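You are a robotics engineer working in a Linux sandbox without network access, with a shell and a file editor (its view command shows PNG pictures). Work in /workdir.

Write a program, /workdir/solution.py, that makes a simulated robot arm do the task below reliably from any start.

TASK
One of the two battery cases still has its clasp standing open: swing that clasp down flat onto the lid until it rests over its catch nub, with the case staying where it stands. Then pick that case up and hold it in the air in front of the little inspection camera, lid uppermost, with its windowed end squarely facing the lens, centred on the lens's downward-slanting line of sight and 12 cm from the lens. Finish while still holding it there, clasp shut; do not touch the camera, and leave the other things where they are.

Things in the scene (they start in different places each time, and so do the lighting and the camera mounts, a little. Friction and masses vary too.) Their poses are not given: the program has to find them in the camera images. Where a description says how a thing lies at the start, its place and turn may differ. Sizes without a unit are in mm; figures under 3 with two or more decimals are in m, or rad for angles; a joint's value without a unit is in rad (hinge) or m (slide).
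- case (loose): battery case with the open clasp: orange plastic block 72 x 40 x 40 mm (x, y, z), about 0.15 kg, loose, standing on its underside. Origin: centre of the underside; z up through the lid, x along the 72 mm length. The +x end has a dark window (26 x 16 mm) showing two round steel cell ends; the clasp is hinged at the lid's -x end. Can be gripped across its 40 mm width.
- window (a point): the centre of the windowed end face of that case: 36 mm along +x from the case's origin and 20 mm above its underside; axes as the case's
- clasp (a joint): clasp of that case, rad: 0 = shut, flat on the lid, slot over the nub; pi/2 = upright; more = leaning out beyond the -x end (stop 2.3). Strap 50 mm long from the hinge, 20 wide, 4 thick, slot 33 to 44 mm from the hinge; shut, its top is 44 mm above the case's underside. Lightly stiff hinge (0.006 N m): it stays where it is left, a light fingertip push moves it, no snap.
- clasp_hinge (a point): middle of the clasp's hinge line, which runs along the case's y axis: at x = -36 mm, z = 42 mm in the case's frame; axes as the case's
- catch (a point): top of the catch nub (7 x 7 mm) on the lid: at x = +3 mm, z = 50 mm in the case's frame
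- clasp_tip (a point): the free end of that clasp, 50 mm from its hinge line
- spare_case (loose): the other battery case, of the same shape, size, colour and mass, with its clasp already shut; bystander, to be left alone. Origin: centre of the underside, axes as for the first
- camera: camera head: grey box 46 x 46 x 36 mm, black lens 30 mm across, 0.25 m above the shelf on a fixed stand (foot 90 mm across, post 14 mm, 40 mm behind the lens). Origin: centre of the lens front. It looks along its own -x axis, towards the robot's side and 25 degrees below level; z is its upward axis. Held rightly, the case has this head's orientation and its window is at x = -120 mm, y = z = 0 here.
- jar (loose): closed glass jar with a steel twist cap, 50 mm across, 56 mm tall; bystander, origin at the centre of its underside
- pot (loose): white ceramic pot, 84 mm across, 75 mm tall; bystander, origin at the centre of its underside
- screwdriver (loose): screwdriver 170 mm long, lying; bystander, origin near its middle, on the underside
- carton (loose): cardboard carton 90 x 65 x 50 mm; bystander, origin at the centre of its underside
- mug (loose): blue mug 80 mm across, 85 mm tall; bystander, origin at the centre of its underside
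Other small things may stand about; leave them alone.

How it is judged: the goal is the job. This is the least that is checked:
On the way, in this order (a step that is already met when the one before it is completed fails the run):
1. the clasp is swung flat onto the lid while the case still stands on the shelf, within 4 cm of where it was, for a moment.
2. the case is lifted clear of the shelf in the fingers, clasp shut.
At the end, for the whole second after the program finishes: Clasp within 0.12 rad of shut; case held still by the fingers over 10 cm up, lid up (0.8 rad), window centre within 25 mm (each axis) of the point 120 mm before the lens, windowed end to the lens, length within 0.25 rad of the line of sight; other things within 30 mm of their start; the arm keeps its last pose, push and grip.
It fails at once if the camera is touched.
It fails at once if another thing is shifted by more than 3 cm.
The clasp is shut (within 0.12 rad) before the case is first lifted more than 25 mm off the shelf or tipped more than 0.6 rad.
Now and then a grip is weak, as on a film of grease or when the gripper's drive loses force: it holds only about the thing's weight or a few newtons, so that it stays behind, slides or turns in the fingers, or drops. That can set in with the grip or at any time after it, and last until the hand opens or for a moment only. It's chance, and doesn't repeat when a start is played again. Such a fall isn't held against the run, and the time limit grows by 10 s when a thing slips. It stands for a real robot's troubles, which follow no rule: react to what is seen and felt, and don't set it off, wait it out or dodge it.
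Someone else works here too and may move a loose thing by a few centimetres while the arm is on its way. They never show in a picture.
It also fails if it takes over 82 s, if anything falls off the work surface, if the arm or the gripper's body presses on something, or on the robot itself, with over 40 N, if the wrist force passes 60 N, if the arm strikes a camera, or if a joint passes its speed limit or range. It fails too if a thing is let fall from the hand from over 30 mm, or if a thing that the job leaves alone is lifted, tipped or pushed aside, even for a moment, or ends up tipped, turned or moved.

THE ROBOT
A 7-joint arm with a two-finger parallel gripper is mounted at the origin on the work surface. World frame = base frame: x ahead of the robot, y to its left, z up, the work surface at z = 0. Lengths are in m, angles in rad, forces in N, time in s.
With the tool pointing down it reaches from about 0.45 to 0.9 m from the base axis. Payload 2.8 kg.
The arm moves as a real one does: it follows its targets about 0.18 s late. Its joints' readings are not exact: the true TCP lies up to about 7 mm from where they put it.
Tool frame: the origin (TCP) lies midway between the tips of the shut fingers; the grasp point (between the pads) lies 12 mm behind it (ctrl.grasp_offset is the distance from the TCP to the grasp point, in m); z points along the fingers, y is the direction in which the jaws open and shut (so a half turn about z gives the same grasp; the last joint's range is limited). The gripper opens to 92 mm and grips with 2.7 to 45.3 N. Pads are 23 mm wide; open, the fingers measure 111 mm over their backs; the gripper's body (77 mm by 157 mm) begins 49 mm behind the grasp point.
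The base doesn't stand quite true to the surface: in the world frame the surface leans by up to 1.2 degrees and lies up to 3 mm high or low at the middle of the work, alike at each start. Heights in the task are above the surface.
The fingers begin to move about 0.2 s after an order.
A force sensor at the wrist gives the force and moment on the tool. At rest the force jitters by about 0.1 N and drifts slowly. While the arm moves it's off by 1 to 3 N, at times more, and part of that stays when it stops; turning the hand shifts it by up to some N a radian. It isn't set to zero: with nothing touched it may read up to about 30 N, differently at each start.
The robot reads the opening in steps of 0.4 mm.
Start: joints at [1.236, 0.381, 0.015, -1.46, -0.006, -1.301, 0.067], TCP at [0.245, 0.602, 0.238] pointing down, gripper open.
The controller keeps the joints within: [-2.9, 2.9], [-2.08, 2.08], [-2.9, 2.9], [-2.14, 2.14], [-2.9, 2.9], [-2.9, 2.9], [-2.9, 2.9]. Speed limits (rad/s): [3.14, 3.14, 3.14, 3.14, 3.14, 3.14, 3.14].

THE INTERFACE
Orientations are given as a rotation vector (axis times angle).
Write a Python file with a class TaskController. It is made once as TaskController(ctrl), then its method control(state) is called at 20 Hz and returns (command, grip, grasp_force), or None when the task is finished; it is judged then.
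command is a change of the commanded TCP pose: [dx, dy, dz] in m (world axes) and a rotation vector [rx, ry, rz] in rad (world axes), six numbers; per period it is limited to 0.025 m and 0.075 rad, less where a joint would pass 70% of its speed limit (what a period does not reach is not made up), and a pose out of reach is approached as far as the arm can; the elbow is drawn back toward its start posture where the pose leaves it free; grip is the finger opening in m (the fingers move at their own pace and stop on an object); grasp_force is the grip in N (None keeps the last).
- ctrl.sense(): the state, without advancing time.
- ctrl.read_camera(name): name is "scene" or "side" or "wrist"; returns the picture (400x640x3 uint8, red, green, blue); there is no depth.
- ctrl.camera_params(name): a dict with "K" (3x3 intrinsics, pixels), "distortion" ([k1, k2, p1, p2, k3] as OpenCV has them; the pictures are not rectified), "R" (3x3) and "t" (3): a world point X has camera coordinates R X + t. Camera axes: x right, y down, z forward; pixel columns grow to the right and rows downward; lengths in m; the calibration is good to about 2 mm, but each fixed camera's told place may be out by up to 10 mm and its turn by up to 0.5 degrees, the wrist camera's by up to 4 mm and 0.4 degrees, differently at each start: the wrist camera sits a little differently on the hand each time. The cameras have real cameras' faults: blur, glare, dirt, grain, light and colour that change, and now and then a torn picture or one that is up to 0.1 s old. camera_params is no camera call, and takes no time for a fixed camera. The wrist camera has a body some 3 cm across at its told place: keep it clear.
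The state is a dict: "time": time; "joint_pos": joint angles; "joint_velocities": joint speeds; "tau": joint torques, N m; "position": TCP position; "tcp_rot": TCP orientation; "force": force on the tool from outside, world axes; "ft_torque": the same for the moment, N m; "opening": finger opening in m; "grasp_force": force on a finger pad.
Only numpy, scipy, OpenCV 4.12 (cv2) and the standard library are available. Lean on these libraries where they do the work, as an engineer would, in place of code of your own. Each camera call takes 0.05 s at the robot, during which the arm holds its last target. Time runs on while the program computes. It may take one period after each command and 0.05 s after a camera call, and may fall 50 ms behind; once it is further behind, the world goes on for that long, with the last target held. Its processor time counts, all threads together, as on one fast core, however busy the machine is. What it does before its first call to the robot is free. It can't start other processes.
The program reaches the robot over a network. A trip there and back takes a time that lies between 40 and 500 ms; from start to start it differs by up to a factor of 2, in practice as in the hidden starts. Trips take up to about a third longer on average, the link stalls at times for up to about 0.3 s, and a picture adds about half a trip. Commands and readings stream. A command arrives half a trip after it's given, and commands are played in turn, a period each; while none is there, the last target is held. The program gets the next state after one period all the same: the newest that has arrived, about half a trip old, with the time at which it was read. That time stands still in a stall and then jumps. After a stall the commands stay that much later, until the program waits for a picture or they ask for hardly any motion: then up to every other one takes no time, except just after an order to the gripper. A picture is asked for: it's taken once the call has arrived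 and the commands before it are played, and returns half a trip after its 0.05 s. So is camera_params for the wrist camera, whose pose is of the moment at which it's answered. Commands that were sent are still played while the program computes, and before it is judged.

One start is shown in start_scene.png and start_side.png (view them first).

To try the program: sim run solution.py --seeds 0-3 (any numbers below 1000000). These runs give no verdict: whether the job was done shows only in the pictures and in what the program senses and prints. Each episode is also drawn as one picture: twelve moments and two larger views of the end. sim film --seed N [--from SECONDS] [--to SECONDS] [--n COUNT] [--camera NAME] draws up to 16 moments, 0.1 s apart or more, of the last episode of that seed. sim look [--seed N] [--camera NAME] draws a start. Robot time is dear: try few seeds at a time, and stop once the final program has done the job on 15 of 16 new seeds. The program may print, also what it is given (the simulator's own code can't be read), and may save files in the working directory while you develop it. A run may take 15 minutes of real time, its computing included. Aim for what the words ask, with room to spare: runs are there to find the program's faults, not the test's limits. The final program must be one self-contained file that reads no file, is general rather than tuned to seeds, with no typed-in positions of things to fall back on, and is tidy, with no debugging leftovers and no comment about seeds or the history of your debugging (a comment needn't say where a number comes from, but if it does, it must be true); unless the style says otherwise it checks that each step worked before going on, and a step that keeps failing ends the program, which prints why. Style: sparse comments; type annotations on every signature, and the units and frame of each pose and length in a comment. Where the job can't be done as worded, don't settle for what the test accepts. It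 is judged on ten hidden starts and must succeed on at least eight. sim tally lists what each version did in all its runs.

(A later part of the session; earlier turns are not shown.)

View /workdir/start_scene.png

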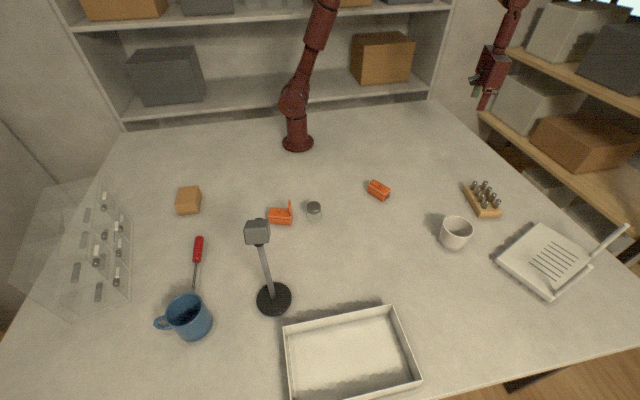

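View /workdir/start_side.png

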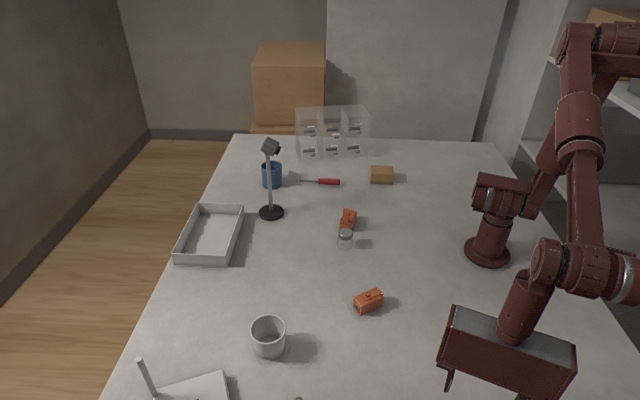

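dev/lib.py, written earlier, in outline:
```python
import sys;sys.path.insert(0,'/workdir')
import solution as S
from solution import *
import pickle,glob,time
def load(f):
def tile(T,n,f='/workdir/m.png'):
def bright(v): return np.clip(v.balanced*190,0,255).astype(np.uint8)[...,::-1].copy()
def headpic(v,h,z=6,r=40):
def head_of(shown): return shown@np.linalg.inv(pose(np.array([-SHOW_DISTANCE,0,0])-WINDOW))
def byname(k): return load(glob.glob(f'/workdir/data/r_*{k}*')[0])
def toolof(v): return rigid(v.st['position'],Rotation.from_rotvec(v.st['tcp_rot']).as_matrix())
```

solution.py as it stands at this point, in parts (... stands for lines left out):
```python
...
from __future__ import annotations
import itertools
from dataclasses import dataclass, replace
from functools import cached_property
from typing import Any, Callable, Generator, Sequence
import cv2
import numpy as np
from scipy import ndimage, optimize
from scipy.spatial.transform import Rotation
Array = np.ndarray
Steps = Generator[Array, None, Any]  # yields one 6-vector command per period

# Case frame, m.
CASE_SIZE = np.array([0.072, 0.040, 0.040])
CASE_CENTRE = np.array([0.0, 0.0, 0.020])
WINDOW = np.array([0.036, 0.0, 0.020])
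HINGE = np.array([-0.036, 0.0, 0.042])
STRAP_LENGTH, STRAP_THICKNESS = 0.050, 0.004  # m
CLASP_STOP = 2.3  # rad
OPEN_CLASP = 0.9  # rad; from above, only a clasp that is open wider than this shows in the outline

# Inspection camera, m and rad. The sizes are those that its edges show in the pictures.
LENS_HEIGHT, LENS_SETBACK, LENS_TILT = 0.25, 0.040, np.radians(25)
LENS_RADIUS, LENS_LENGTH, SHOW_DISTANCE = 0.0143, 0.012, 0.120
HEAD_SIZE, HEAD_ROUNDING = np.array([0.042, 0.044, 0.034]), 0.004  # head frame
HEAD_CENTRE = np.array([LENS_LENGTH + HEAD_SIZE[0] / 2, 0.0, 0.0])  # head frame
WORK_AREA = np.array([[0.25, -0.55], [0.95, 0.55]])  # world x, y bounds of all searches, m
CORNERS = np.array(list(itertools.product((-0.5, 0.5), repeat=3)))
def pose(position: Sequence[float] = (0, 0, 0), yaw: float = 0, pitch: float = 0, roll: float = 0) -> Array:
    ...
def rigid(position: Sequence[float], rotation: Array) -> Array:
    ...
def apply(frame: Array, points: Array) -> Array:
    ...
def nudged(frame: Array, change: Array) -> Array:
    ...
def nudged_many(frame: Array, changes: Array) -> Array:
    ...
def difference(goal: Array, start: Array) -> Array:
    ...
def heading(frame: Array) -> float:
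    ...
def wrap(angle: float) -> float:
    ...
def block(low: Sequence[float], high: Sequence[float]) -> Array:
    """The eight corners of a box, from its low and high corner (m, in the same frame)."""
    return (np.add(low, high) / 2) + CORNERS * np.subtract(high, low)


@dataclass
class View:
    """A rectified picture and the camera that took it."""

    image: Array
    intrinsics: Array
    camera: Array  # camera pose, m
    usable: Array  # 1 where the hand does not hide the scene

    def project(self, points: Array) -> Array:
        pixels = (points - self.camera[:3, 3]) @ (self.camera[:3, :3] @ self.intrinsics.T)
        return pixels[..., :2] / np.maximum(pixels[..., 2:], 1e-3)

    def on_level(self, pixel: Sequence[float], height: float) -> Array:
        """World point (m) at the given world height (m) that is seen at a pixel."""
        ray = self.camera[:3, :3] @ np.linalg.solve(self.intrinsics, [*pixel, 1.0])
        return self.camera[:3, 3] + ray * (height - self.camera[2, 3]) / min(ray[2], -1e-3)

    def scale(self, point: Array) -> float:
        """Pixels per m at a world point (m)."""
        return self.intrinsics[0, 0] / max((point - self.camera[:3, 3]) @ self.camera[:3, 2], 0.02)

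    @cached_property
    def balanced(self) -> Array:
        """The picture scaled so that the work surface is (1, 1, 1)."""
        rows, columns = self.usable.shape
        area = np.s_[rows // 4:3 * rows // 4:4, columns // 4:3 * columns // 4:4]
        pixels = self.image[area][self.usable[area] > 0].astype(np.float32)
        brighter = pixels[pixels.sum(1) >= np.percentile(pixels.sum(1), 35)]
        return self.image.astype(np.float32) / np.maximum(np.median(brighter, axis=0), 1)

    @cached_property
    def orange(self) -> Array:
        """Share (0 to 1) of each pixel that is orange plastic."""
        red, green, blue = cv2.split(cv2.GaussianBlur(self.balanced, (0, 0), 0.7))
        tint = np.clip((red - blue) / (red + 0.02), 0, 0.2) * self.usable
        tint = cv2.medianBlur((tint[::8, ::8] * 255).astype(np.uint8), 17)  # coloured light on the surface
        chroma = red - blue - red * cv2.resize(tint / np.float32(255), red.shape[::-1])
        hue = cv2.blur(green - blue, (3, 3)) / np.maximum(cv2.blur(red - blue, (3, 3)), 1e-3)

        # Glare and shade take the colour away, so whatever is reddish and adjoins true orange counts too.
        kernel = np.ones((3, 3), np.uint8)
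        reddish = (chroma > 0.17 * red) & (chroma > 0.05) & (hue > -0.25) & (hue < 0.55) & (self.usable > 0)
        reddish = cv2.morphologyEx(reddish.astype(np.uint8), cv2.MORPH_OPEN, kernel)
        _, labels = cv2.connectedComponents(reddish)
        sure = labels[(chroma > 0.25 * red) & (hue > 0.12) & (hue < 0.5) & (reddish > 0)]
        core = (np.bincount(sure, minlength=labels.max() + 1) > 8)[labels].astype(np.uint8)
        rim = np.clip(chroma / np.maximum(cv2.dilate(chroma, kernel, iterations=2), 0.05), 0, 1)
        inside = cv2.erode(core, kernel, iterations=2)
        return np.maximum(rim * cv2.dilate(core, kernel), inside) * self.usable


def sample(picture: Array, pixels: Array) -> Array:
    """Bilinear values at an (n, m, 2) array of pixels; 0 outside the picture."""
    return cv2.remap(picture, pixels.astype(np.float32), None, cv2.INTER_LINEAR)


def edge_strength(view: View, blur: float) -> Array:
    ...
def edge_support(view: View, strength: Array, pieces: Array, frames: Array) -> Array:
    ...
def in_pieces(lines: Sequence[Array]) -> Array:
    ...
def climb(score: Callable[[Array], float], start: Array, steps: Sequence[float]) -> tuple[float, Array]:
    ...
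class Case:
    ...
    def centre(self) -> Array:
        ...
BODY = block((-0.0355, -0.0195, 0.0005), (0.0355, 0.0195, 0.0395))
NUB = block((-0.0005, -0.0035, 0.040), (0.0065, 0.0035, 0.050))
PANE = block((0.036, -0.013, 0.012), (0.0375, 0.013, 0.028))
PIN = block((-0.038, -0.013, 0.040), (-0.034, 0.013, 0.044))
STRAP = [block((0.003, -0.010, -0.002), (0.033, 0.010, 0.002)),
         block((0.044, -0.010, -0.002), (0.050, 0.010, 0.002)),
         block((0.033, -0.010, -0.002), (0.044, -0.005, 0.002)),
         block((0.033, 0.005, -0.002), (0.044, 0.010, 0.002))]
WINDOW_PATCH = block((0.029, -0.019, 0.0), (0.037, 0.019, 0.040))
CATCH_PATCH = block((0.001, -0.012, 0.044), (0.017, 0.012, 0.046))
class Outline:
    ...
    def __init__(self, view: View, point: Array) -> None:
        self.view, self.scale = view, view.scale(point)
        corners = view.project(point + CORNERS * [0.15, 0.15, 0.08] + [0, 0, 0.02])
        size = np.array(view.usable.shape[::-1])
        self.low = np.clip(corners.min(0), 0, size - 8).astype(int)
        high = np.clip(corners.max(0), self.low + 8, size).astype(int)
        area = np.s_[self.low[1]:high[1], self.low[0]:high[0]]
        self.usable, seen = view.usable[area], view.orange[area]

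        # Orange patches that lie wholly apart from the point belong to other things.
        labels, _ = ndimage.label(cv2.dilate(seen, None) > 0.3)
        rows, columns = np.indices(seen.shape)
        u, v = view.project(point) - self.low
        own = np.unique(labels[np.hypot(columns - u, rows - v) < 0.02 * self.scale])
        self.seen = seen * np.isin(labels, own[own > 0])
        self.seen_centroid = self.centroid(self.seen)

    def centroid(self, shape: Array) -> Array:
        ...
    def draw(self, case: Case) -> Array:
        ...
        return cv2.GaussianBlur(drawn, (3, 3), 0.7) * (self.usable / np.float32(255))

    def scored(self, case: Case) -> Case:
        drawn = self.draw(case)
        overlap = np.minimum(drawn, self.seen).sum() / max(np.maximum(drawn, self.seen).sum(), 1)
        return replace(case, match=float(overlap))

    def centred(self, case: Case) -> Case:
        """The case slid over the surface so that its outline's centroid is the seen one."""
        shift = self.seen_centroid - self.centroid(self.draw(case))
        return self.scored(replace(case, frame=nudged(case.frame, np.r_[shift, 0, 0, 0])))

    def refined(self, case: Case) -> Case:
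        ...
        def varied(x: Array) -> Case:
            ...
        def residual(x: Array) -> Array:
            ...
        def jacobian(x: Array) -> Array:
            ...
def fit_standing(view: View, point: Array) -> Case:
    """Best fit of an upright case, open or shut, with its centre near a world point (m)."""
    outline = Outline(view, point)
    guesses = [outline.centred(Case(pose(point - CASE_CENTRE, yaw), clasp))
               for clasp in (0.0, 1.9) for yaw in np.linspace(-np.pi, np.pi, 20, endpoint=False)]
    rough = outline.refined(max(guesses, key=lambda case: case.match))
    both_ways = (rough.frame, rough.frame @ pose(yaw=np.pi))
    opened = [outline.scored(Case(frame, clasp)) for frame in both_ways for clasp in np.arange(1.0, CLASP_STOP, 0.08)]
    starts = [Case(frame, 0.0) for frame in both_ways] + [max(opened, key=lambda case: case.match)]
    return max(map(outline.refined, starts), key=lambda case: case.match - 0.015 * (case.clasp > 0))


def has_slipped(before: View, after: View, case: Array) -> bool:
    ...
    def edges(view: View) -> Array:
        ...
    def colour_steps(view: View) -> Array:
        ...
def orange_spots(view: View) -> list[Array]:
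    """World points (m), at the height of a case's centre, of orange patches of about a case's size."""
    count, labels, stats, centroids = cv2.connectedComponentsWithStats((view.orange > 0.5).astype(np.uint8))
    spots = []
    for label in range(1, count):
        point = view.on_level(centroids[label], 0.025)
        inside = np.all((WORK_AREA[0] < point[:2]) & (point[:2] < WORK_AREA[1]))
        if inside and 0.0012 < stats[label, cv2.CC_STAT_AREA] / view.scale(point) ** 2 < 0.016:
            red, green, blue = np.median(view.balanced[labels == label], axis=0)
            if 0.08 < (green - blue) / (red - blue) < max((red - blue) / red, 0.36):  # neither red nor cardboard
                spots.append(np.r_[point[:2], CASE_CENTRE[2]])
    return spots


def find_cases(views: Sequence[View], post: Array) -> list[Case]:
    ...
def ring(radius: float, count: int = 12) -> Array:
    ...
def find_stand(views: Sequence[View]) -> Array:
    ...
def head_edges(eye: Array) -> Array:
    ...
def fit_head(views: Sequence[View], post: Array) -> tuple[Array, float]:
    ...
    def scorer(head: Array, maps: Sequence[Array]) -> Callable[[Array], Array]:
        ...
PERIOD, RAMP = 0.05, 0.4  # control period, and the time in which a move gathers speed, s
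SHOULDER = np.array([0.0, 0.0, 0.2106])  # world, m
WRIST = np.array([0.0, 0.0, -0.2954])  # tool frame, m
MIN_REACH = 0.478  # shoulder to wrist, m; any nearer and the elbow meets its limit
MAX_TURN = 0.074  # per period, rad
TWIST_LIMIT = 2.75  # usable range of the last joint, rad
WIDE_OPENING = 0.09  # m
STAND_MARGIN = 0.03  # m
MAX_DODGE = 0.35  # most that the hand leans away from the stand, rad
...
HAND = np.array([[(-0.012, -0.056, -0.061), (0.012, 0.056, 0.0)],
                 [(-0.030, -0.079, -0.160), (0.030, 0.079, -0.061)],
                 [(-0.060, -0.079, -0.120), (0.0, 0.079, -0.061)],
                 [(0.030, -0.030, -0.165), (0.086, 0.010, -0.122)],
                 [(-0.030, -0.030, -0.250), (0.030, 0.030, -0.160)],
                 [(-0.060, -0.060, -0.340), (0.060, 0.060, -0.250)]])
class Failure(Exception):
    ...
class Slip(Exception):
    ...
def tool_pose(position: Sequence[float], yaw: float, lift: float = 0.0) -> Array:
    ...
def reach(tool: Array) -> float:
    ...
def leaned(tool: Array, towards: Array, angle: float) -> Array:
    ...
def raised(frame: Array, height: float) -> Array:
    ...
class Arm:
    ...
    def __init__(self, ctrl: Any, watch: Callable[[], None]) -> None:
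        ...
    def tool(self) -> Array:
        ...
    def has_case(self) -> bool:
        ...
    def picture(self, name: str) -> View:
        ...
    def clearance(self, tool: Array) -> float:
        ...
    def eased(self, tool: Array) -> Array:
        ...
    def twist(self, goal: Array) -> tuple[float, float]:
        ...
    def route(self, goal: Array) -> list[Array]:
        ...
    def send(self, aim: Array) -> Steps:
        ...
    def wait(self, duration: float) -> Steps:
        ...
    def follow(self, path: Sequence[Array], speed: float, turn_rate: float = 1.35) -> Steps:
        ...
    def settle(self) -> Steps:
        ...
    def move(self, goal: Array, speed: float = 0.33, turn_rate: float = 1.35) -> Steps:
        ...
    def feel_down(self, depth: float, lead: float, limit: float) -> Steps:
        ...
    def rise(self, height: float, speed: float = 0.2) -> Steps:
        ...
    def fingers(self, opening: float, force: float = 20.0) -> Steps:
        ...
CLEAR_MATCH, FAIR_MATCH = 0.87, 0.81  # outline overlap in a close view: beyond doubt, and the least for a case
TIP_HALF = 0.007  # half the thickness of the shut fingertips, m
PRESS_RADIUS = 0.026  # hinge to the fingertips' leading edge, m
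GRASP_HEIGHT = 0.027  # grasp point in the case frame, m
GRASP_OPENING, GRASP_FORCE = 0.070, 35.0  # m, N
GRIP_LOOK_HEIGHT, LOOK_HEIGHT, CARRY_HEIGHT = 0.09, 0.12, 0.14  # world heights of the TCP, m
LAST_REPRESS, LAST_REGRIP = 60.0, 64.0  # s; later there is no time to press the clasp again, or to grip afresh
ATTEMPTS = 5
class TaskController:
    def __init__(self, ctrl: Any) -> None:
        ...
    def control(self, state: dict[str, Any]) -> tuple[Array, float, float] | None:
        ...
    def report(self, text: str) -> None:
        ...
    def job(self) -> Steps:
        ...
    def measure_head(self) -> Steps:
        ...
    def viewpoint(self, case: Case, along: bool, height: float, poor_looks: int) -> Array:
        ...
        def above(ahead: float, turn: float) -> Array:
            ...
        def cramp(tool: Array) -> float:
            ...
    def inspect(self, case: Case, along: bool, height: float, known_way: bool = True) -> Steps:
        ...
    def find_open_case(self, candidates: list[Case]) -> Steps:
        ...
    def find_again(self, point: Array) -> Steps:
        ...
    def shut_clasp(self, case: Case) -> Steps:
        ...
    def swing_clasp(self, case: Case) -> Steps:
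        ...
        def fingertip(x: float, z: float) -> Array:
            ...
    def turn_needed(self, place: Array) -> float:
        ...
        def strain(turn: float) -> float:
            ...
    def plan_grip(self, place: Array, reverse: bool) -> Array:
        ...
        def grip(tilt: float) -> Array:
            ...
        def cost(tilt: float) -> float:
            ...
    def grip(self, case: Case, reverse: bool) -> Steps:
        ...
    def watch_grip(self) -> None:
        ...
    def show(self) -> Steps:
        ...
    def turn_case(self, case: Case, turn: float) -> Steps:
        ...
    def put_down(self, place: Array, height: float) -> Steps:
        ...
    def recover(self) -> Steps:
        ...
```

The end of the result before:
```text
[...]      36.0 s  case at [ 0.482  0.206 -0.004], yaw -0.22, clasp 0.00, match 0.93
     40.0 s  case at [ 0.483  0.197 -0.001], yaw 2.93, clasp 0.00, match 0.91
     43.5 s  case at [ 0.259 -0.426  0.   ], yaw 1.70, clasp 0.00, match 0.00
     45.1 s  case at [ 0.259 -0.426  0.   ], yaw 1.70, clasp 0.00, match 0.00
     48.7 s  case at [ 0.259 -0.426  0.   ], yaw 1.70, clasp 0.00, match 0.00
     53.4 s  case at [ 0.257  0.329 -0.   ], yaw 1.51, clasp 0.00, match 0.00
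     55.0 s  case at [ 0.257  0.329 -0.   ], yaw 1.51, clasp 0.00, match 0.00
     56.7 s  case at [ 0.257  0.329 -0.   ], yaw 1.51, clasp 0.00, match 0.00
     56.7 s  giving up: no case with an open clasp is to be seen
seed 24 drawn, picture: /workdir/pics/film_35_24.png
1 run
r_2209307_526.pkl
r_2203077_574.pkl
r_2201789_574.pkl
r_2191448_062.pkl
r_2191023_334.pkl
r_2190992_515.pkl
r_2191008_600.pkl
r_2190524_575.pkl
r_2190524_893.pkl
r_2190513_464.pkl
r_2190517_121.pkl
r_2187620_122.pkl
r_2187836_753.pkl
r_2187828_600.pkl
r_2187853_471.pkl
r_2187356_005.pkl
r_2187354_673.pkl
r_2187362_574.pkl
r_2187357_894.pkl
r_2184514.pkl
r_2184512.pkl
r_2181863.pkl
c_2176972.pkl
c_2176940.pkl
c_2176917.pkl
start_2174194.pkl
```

```bash
cd /workdir && cat > /tmp/a.py <<'E'
import sys;sys.path.insert(0,'/workdir/dev')
from lib import *
V,log,rep,shown,post=load(-1)
T=[]
for i,v in enumerate(V):
    print(i,v.name,round(v.st['time'],1),v.camera[:3,3])
for i in [0,1,6,7,8,9,10,11,12,13,15,16]:
    v=V[i];c=v.project(np.array([0.40,-0.09,0.02])).astype(int)
    T.append(crop(v,c,r=80 if i>1 else 40,z=2 if i>1 else 4)); T[-1]=cv2.resize(T[-1],(400,400));cv2.putText(T[-1],str(i),(5,20),0,.7,(0,0,255),2)
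tile(T,4)
E
python /tmp/a.py
```

View /workdir/m.png

```text
0 scene 0.6 [ 1.0581 -0.1126  0.6894]
1 side 1.1 [0.4987 0.9276 0.809 ]
2 wrist 4.3 [0.4953 0.145  0.4275]
3 wrist 6.5 [ 0.5093 -0.0547  0.4274]
4 wrist 9.7 [0.4299 0.1481 0.2625]
5 wrist 12.5 [0.5422 0.1277 0.2628]
6 wrist 15.7 [0.496  0.0057 0.2622]
7 wrist 17.4 [ 0.4779 -0.057   0.2563]
8 wrist 19.2 [ 0.4734 -0.1159  0.2611]
9 wrist 20.4 [ 0.4735 -0.1154  0.2611]
10 wrist 22.0 [ 0.478  -0.0575  0.2565]
11 wrist 23.9 [0.4786 0.0044 0.253 ]
12 wrist 26.5 [ 0.3549 -0.2293  0.2193]
13 wrist 28.3 [ 0.3467 -0.2674  0.2287]
14 wrist 30.3 [ 0.4247 -0.2112  0.2585]
15 wrist 32.9 [0.5475 0.0094 0.4725]
16 wrist 36.0 [0.5386 0.2575 0.2579]
17 wrist 40.0 [0.4227 0.1611 0.2628]
18 wrist 43.5 [ 0.3067 -0.3485  0.2627]
19 wrist 45.1 [ 0.3152 -0.4087  0.2633]
20 wrist 48.7 [ 0.3223 -0.4676  0.2628]
21 wrist 53.4 [0.3183 0.3951 0.2627]
22 wrist 55.0 [0.3204 0.3428 0.2592]
23 wrist 56.7 [0.3339 0.3001 0.2462]
24 side 57.1 [0.4987 0.9276 0.809 ]
25 scene 57.6 [ 1.0581 -0.1126  0.6894]
```

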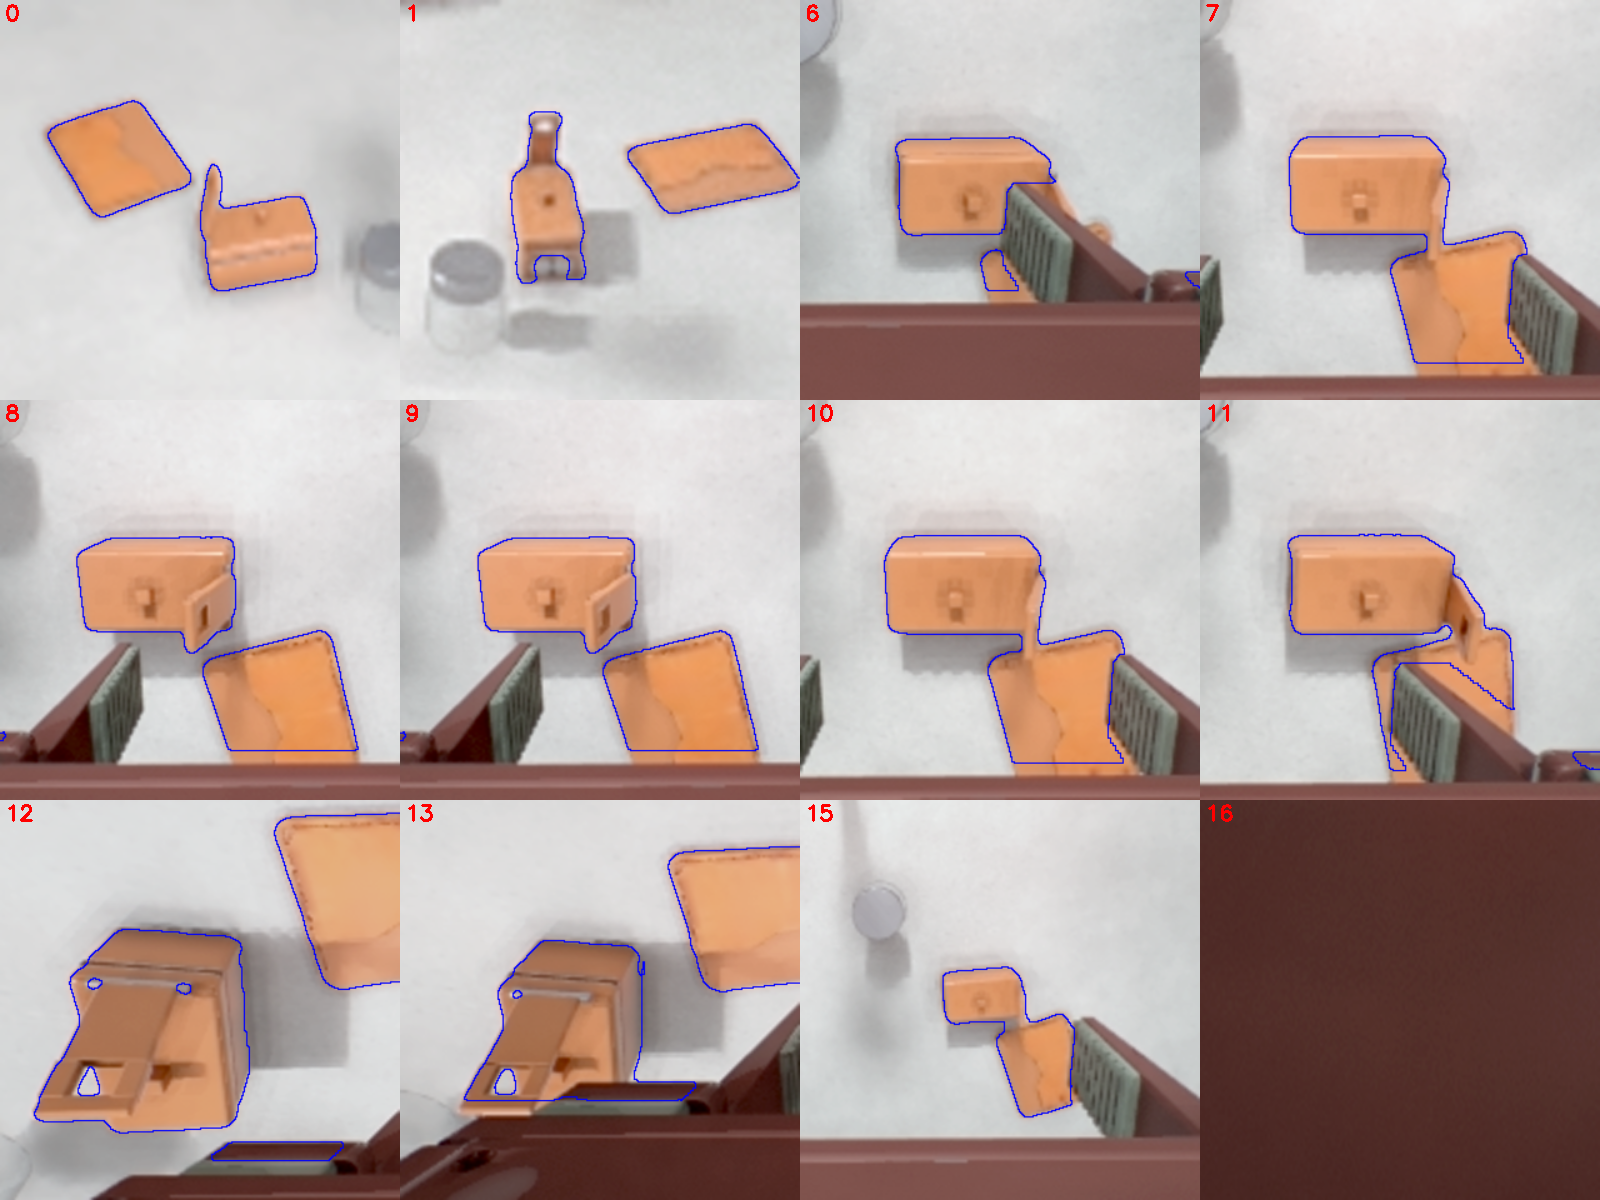

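```bash
cd /workdir && cp solution.py dev/v_before_split.py && python - <<'E'
s=open('solution.py').read()
old='''        return np.maximum(rim * cv2.dilate(core, kernel), inside) * self.usable
'''
new=old+'''
    @cached_property
    def patches(self) -> Array:
        """Labels of the orange things. Where two bulky ones run together, each pixel goes to the nearer bulk."""
        labels, count = ndimage.label(cv2.dilate(self.orange, None) > 0.3)
        for label, area in enumerate(ndimage.find_objects(labels), 1):
            own = labels[area] == label
            middle = self.on_level([(span.start + span.stop) / 2 for span in area[::-1]], CASE_CENTRE[2])
            depth = ndimage.distance_transform_edt(ndimage.binary_fill_holes(own & (self.orange[area] > 0.5)))
            bulks, found = ndimage.label(depth > BULK_RADIUS * self.scale(middle))
            if found > 1:
                nearest = ndimage.distance_transform_edt(bulks == 0, return_distances=False, return_indices=True)
                labels[area][own] = count + bulks[tuple(nearest)][own]
                count += found
        return labels
'''
assert old in s; s=s.replace(old,new)
old='''CLASP_STOP = 2.3  # rad
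'''
s=s.replace(old,'''BULK_RADIUS = 0.017  # m; a disc this size fits into the outline of a case, but not into that of its strap
'''+old)
old=s[s.index('        self.usable, seen = view.usable[area], view.orange[area]'):s.index('        self.seen_centroid =')]
new='''
        # Where another orange thing lies, there is no telling whether the case is in front of it.
        labels = view.patches[area]
        rows, columns = np.indices(labels.shape)
        u, v = view.project(point) - self.low
        own = np.unique(labels[np.hypot(columns - u, rows - v) < 0.015 * self.scale])
        self.usable = view.usable[area] * (np.isin(labels, own) | (labels == 0))
        self.seen = view.orange[area] * np.isin(labels, own[own > 0])
'''
s=s.replace(old,new)
old=s[s.index('    count, labels, stats, centroids = cv2.conn'):s.index('            if 0.08 < (green')]
new='''    spots = []
    for rows, columns in ndimage.value_indices(view.patches * (view.orange > 0.5), ignore_value=0).values():
        point = view.on_level((columns.mean(), rows.mean()), 0.025)
        inside = np.all((WORK_AREA[0] < point[:2]) & (point[:2] < WORK_AREA[1]))
        if inside and 0.0012 < len(rows) / view.scale(point) ** 2 < 0.016:
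            red, green, blue = np.median(view.balanced[rows, columns], axis=0)
'''
s=s.replace(old,new)
old='''        return replace(case, match=float(overlap))'''
new='''        afloat = max(0.0, abs(case.frame[2, 3]) - 0.015)  # m; a larger thing fits only as a case in mid-air
        return replace(case, match=float(overlap - 10 * afloat))'''
s=s.replace(old,new)
open('solution.py','w').write(s)
E
python -c "import scipy;print(scipy.__version__)"
cat > /tmp/b.py <<'E'
import sys;sys.path.insert(0,'/workdir/dev')
from lib import *
import v_before_split as O
V,log,rep,shown,post=load(-1)
def old(v): return O.View(v.image,v.intrinsics,v.camera,v.usable)
def f(c): return f"{c.frame[:3,3].round(3)} yaw {heading(c.frame):.2f} clasp {c.clasp:.2f} m {c.match:.2f}"
print('old');[print(f(c)) for c in O.find_cases([old(v) for v in V[:2]],post)]
print('new');[print(f(c)) for c in find_cases(V[:2],post)]
for v in V[:2]:
    for p in orange_spots(v): print(v.name,f(fit_standing(v,p)))
for i in range(4,18):
    v=V[i];t=time.process_time();sp=orange_spots(v);t=time.process_time()-t
    print(i,round(t,3),[f(fit_standing(v,p)) for p in sp])
E
python /tmp/b.py
```

```text
1.16.1
old
[ 0.49   0.192 -0.001] yaw 2.92 clasp 0.00 m 0.89
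[ 0.441 -0.067 -0.   ] yaw 1.63 clasp 1.32 m 0.80
[ 0.329 -0.131  0.   ] yaw -2.82 clasp 0.00 m 0.76
new
[ 0.438 -0.059 -0.001] yaw 1.58 clasp 1.29 m 0.90
[ 0.49   0.192 -0.001] yaw 2.92 clasp 0.00 m 0.89
[ 0.346 -0.144  0.   ] yaw -2.27 clasp 1.04 m 0.77
scene [ 0.493  0.197 -0.   ] yaw -0.30 clasp 0.00 m 0.81
scene [ 0.346 -0.144  0.   ] yaw -2.27 clasp 1.04 m 0.77
scene [ 0.438 -0.059 -0.001] yaw 1.58 clasp 1.29 m 0.90
side [ 0.441 -0.067 -0.   ] yaw 1.63 clasp 1.32 m 0.80
side [ 0.329 -0.131  0.   ] yaw -2.82 clasp 0.00 m 0.76
side [ 0.49   0.192 -0.001] yaw 2.92 clasp 0.00 m 0.89
4 0.035 ['[ 0.484  0.198 -0.003] yaw -0.21 clasp 0.00 m 0.93']
5 0.029 ['[ 0.487  0.196 -0.   ] yaw -0.24 clasp 0.00 m 0.93']
6 0.034 ['[ 0.486  0.2   -0.   ] yaw -0.20 clasp 0.00 m 0.92', '[ 0.409 -0.069 -0.001] yaw 1.65 clasp 0.00 m 0.86']
7 0.034 ['[0.486 0.198 0.   ] yaw -0.19 clasp 0.00 m 0.93', '[ 0.409 -0.071  0.003] yaw 1.65 clasp 0.00 m 0.93', '[ 0.357 -0.128  0.013] yaw -1.24 clasp 0.84 m 0.89']
8 0.03 ['[ 0.485  0.202 -0.002] yaw -0.22 clasp 0.00 m 0.94', '[ 0.409 -0.07  -0.   ] yaw 1.66 clasp 1.30 m 0.94', '[ 0.352 -0.134 -0.   ] yaw 1.87 clasp 1.01 m 0.87']
9 0.034 ['[ 0.485  0.203 -0.002] yaw -0.23 clasp 0.00 m 0.95', '[ 0.409 -0.07  -0.001] yaw 1.66 clasp 1.30 m 0.94', '[ 0.352 -0.133 -0.001] yaw 1.87 clasp 1.07 m 0.87']
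10 0.035 ['[0.485 0.199 0.   ] yaw -0.20 clasp 0.00 m 0.93', '[ 0.41  -0.068  0.003] yaw -1.50 clasp 0.00 m 0.93', '[ 0.358 -0.127  0.013] yaw -1.24 clasp 0.88 m 0.88']
11 0.033 ['[ 0.485  0.201 -0.   ] yaw -0.20 clasp 0.00 m 0.93', '[ 0.41  -0.065  0.014] yaw 1.44 clasp 1.44 m 0.74', '[ 0.382 -0.36   0.021] yaw -0.21 clasp 0.00 m 0.85']
12 0.034 ['[ 0.332 -0.169  0.029] yaw 0.36 clasp 0.77 m 0.75', '[ 0.41  -0.07  -0.006] yaw 1.65 clasp 1.31 m 0.92']
13 0.054 ['[ 0.329 -0.176  0.033] yaw -2.81 clasp 0.00 m 0.75', '[ 0.408 -0.072 -0.001] yaw 1.65 clasp 1.35 m 0.87']
14 0.027 ['[ 0.351 -0.163  0.036] yaw -2.78 clasp 0.79 m 0.65', '[ 0.409 -0.082 -0.004] yaw -1.47 clasp 0.00 m 0.89']
15 0.028 ['[0.486 0.204 0.001] yaw -0.22 clasp 0.00 m 0.89', '[ 0.259 -0.426  0.   ] yaw 1.70 clasp 0.00 m 0.62', '[ 0.257  0.329 -0.   ] yaw 1.51 clasp 0.00 m 0.61', '[ 0.409 -0.067  0.001] yaw 1.64 clasp 1.06 m 0.90', '[ 0.339 -0.126  0.007] yaw -3.14 clasp 2.28 m 0.69']
16 0.024 ['[0.943 0.179 0.02 ] yaw 1.60 clasp 0.00 m 0.56', '[ 0.482  0.206 -0.004] yaw -0.22 clasp 0.00 m 0.93']
17 0.025 ['[ 0.483  0.197 -0.002] yaw -0.20 clasp 0.00 m 0.91']
```

```bash
cd /workdir && cat > dev/mkset.py <<'E'
import sys;sys.path.insert(0,'/workdir/dev')
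from lib import *
import v_before_split as O, re
D=[]
for f in sorted(glob.glob('data/r_*_*.pkl')):
    try: V,log,rep,shown,post=load(f)
    except Exception as e: print(f,e);continue
    for t,txt in rep:
        m=re.match(r'case at \[(.*)\], yaw (\S+), clasp (\S+), match (\S+)',txt)
        if not m: continue
        v=min(V,key=lambda v:abs(v.st['time']-t))
        if v.name!='wrist': continue
        p=np.array(m[1].split(),float)+[0,0,.02]
        o=O.View(v.image,v.intrinsics,v.camera,v.usable)
        sp=min(O.orange_spots(o),key=lambda q:np.linalg.norm(q-p),default=None)
        if sp is None: continue
        c=O.fit_standing(o,sp)
        if c.match<.85 or abs(c.frame[2,3])>.015: continue
        across=abs(toolof(v)[:3,0]@c.frame[:3,0])<.5
        D.append((f,t,v.image,v.intrinsics,v.camera,v.usable,c.frame,c.clasp,c.match,across))
pickle.dump(D,open('data/set.pk','wb'));print(len(D),sum(d[7]>.9 and d[9] for d in D))
E
python dev/mkset.py
cat > dev/syn.py <<'E'
import sys;sys.path.insert(0,'/workdir/dev')
from lib import *
import v_before_split as O
D=pickle.load(open('/workdir/data/set.pk','rb'))
def fit(M,im,K,cam,u,p):
    v=M.View(im,K,cam,u);sp=min(M.orange_spots(v),key=lambda q:np.linalg.norm(q-p),default=None)
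    return (None if sp is None else M.fit_standing(v,sp)),v
def kind(c,F,cl):
    if c is None or c.match<FAIR_MATCH: return 'poor'
    d=np.linalg.norm((c.frame-F)[:2,3]);y=wrap(heading(c.frame)-heading(F))
    if cl<.9 or c.clasp<.9: y=wrap(2*y)/2
    if d>.004 or abs(y)>.08: return 'WRONGPOSE'
    if cl>.9 and c.clasp<.9: return 'missed'
    if cl<.9 and c.clasp>.9: return 'FALSEOPEN'
    if cl>.9 and c.clasp<cl-.25 and cl>1.6: return 'LOWANGLE'
    return 'ok'
from collections import Counter
C=Counter();dm=[]
for f,t,im,K,cam,u,F,cl,m,ac in D:
    c,_=fit(S,im,K,cam,u,F[:3,3]);k=kind(c,F,cl);C[k]+=1;dm.append(c.match-m)
    if k!='ok':print(f,t,k,cl,c.clasp,m,c.match)
print('plain',C,np.round(np.sort(dm)[:8],3))
rng=np.random.default_rng(0);R={'old':Counter(),'new':Counter()};T=[]
for f,t,im,K,cam,u,F,cl,m,ac in D:
    v=View(im,K,cam,u);n=0
    for _ in range(300):
        a=rng.uniform(0,7);r=rng.uniform(.07,.15);E=pose(F[:3,3]+[r*np.cos(a),r*np.sin(a),0],rng.uniform(0,7))
        q=apply(E,np.array([[1,1,0],[1,-1,0],[-1,-1,0],[-1,1,0]])*[.045,.032,0])
        pts=apply(np.linalg.inv(F),np.concatenate([np.linspace(q[i],q[i-1],20) for i in range(4)]))
        if np.linalg.norm(np.maximum(np.abs(pts[:,:2])-[.036,.02],0),axis=1).min()<.015: continue
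        mk=np.zeros(u.shape,np.uint8);cv2.fillConvexPoly(mk,(v.project(q)*16).astype(np.int32),255,cv2.LINE_AA,4)
        o=Outline(v,F[:3,3]+[0,0,.02]);dr=np.zeros(u.shape,np.float32);d=o.draw(Case(F,cl));dr[o.low[1]:o.low[1]+d.shape[0],o.low[0]:o.low[0]+d.shape[1]]=d
        if not (cv2.dilate(dr,None,iterations=2)*mk>100).any(): continue
        al=(mk/255*u*(1-(v.orange>.8)))[...,None];g=(im.astype(float)/np.maximum(v.balanced,1e-3))[200,320]
        im2=np.clip(im*(1-al)+al*g*np.array([1.1,.6,.28]),0,255).astype(np.uint8)
        for nm,M in(('old',O),('new',S)):
            c,vv=fit(M,im2,K,cam,u,F[:3,3]);k=kind(c,F,cl);R[nm][('open' if cl>.9 else 'shut',k)]+=1
        if k!='ok' and len(T)<20:
            cc=vv.project(F[:3,3]+[0,0,.04]).astype(int);p=crop(vv,cc,80,2);cv2.putText(p,f'{k} {cl:.1f}>{c.clasp:.1f} m{c.match:.2f}' if c else k,(3,15),0,.5,(0,0,0),1);T.append(p)
        n+=1
        if n>=(4 if cl>.9 else 1):break
for k in R:print(k,sorted(R[k].items()))
tile(T,5)
E
time python dev/syn.py
```

View /workdir/m.png

```text
62 22
plain Counter({'ok': 62}) [-0.  0.  0.  0.  0.  0.  0.  0.]
old [(('open', 'ok'), 1), (('open', 'poor'), 87), (('shut', 'FALSEOPEN'), 2), (('shut', 'WRONGPOSE'), 3), (('shut', 'poor'), 32)]
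new [(('open', 'LOWANGLE'), 9), (('open', 'missed'), 3), (('open', 'ok'), 63), (('open', 'poor'), 13), (('shut', 'FALSEOPEN'), 2), (('shut', 'WRONGPOSE'), 1), (('shut', 'ok'), 14), (('shut', 'poor'), 20)]

real	1m39.601s
user	2m11.934s
sys	2m15.230s
```

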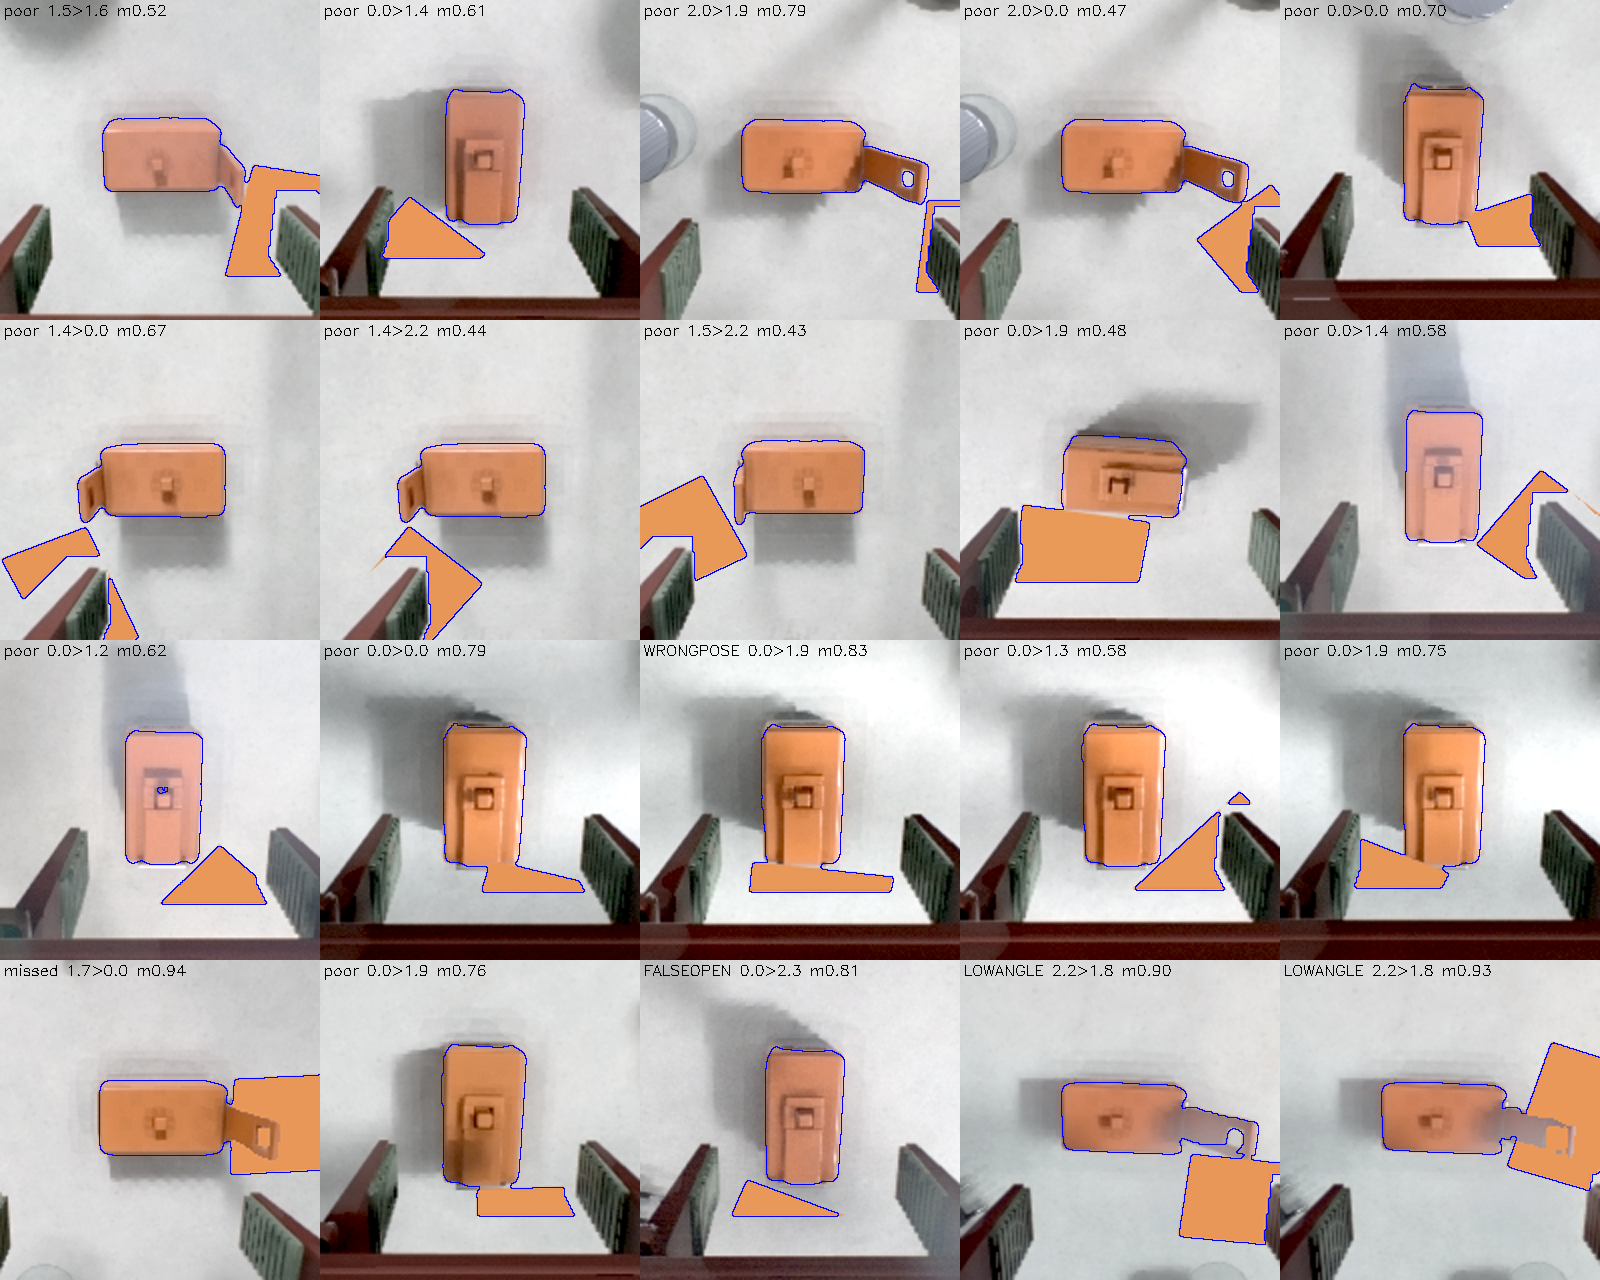

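```bash
cd /workdir && python - <<'E'
s=open('solution.py').read()
old=s[s.index('    @cached_property\n    def patches'):s.index('def sample(')]
new='''    @cached_property
    def patches(self) -> Array:
        """Labels of the orange things in the picture.

        Where a patch has several bulks, or runs on behind the hand, each pixel goes with the nearest of these.
        """
        labels, count = ndimage.label(cv2.dilate(self.orange, None) > 0.3)
        for label, area in enumerate(ndimage.find_objects(labels), 1):
            own = labels[area] == label
            middle = self.on_level([(span.start + span.stop) / 2 for span in area[::-1]], CASE_CENTRE[2])
            radius = BULK_RADIUS * self.scale(middle)
            depth = ndimage.distance_transform_edt(ndimage.binary_fill_holes(own & (self.orange[area] > 0.5)))
            cores, found = ndimage.label(depth > radius)
            if found:
                gaps = [ndimage.distance_transform_edt(cores != core + 1) - radius for core in range(found)]
                if (hidden := own & (self.usable[area] == 0)).any():
                    gaps.append(ndimage.distance_transform_edt(~hidden))
                labels[area][own] = count + 1 + np.argmin(gaps, axis=0)[own]
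                count += len(gaps)
        return labels


'''
s=s.replace(old,new)
old='''    def centred(self, case: Case) -> Case:'''
new='''    def hidden(self, case: Case) -> float:
        """Share (0 to 1) of the rim around the case's body that cannot be made out."""
        points = self.view.project(apply(case.frame, CASE_CENTRE + CORNERS * (CASE_SIZE + 0.008))) - self.low
        rim = cv2.polylines(np.zeros(self.seen.shape, np.uint8), [cv2.convexHull(points.astype(np.int32))], True, 1)
        return float((rim * (1 - self.usable)).sum() / max(rim.sum(), 1))

    def shows_tip(self, case: Case) -> bool:
        """Whether the picture would show it if the clasp were open a little wider."""
        angles = case.clasp + np.array([0.0, 0.1, 0.2])
        tips = HINGE + STRAP_LENGTH * np.column_stack([np.cos(angles), np.zeros(3), np.sin(angles)])
        return bool(sample(self.usable, self.view.project(apply(case.frame, tips))[None] - self.low).min() > 0.5)

'''+old
s=s.replace(old,new)
old='''    return max(map(outline.refined, starts), key=lambda case: case.match - 0.015 * (case.clasp > 0))
'''
new='''    best = max(map(outline.refined, starts), key=lambda case: case.match - 0.015 * (case.clasp > 0))
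    clasp = CLASP_STOP if best.clasp > OPEN_CLASP and not outline.shows_tip(best) else best.clasp
    return Case(best.frame, clasp, best.match - 0.25 * outline.hidden(best))
'''
s=s.replace(old,new)
open('solution.py','w').write(s)
E
sed -i 's/^def kind(c,F,cl):/def kind(c,F,cl):/' dev/syn.py; export OMP_NUM_THREADS=1 OPENBLAS_NUM_THREADS=1; python dev/syn.py; python /tmp/b.py
```

View /workdir/m.png

```text
data/r_2190524_575.pkl 9.3083 missed 2.0786041066235486 0.0 0.9222719669342041 0.8864255855072579
data/r_2201789_574.pkl 8.975 missed 2.0864494142898793 0.0 0.9201170206069946 0.8822491389431366
data/r_2203077_574.pkl 9.0667 missed 2.084841986870629 0.0 0.9208447933197021 0.8823136907734284
plain Counter({'ok': 59, 'missed': 3}) [-0.039 -0.038 -0.036 -0.027 -0.025 -0.025 -0.023 -0.022]
old [(('open', 'WRONGPOSE'), 1), (('open', 'poor'), 87), (('shut', 'FALSEOPEN'), 3), (('shut', 'WRONGPOSE'), 2), (('shut', 'ok'), 1), (('shut', 'poor'), 31)]
new [(('open', 'missed'), 12), (('open', 'ok'), 75), (('open', 'poor'), 1), (('shut', 'FALSEOPEN'), 6), (('shut', 'WRONGPOSE'), 1), (('shut', 'ok'), 27), (('shut', 'poor'), 3)]
old
[ 0.49   0.192 -0.001] yaw 2.92 clasp 0.00 m 0.89
[ 0.441 -0.067 -0.   ] yaw 1.63 clasp 1.32 m 0.80
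[ 0.329 -0.131  0.   ] yaw -2.82 clasp 0.00 m 0.76
new
[ 0.438 -0.059 -0.001] yaw 1.58 clasp 2.30 m 0.90
[ 0.49   0.192 -0.001] yaw 2.92 clasp 0.00 m 0.89
[ 0.346 -0.144  0.   ] yaw -2.27 clasp 1.04 m 0.77
scene [ 0.346 -0.144  0.   ] yaw -2.27 clasp 1.04 m 0.77
scene [ 0.438 -0.059 -0.001] yaw 1.58 clasp 2.30 m 0.90
scene [ 0.493  0.197 -0.   ] yaw -0.30 clasp 0.00 m 0.81
side [ 0.441 -0.067 -0.   ] yaw 1.63 clasp 1.32 m 0.80
side [ 0.329 -0.131  0.   ] yaw -2.82 clasp 0.00 m 0.76
side [ 0.49   0.192 -0.001] yaw 2.92 clasp 0.00 m 0.89
4 0.03 ['[ 0.484  0.198 -0.003] yaw -0.21 clasp 0.00 m 0.90']
5 0.031 ['[ 0.487  0.196 -0.   ] yaw -0.24 clasp 0.00 m 0.91']
6 0.037 ['[ 0.486  0.2   -0.   ] yaw -0.20 clasp 0.00 m 0.92', '[ 0.409 -0.069 -0.001] yaw 1.64 clasp 0.00 m 0.88']
7 0.033 ['[0.486 0.198 0.   ] yaw -0.19 clasp 0.00 m 0.93', '[ 0.409 -0.071  0.003] yaw 1.65 clasp 0.00 m 0.91', '[ 0.358 -0.128  0.013] yaw -1.23 clasp 0.86 m 0.80']
8 0.035 ['[ 0.485  0.202 -0.002] yaw -0.22 clasp 0.00 m 0.94', '[ 0.409 -0.07  -0.   ] yaw 1.66 clasp 1.30 m 0.94', '[ 0.352 -0.134 -0.   ] yaw 1.88 clasp 2.30 m 0.81']
9 0.034 ['[ 0.485  0.203 -0.002] yaw -0.23 clasp 0.00 m 0.95', '[ 0.409 -0.07  -0.001] yaw 1.66 clasp 1.30 m 0.92', '[ 0.352 -0.133 -0.001] yaw 1.87 clasp 2.30 m 0.81']
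10 0.033 ['[0.485 0.199 0.   ] yaw -0.20 clasp 0.00 m 0.93', '[ 0.41  -0.068  0.003] yaw -1.50 clasp 0.00 m 0.91', '[ 0.358 -0.127  0.013] yaw -1.24 clasp 0.87 m 0.79']
11 0.031 ['[ 0.485  0.201 -0.   ] yaw -0.20 clasp 0.00 m 0.93', '[ 0.41  -0.067  0.002] yaw 1.63 clasp 2.30 m 0.89', '[ 0.41  -0.065  0.014] yaw 1.45 clasp 1.45 m 0.72', '[ 0.385 -0.354  0.025] yaw 3.03 clasp 0.00 m 0.74']
12 0.028 ['[ 0.332 -0.169  0.029] yaw 0.36 clasp 0.77 m 0.75', '[ 0.41  -0.07  -0.006] yaw 1.65 clasp 1.31 m 0.92']
13 0.029 ['[ 0.329 -0.176  0.033] yaw -2.81 clasp 0.00 m 0.73', '[ 0.408 -0.073 -0.001] yaw 1.65 clasp 2.30 m 0.83']
14 0.03 ['[ 0.351 -0.163  0.036] yaw -2.78 clasp 0.79 m 0.63', '[ 0.409 -0.083 -0.002] yaw -1.49 clasp 0.00 m 0.77']
15 0.034 ['[ 0.259 -0.426  0.   ] yaw 1.70 clasp 0.00 m 0.49', '[ 0.257  0.329 -0.   ] yaw 1.51 clasp 0.00 m 0.46', '[0.486 0.204 0.001] yaw -0.22 clasp 0.00 m 0.89', '[ 0.409 -0.067  0.001] yaw 1.64 clasp 2.30 m 0.87', '[ 0.34  -0.125  0.009] yaw -3.14 clasp 2.27 m 0.68']
16 0.035 ['[0.943 0.179 0.02 ] yaw 1.60 clasp 0.00 m 0.56', '[ 0.482  0.206 -0.004] yaw -0.22 clasp 0.00 m 0.93']
17 0.024 ['[ 0.483  0.197 -0.002] yaw -0.20 clasp 0.00 m 0.91']
```

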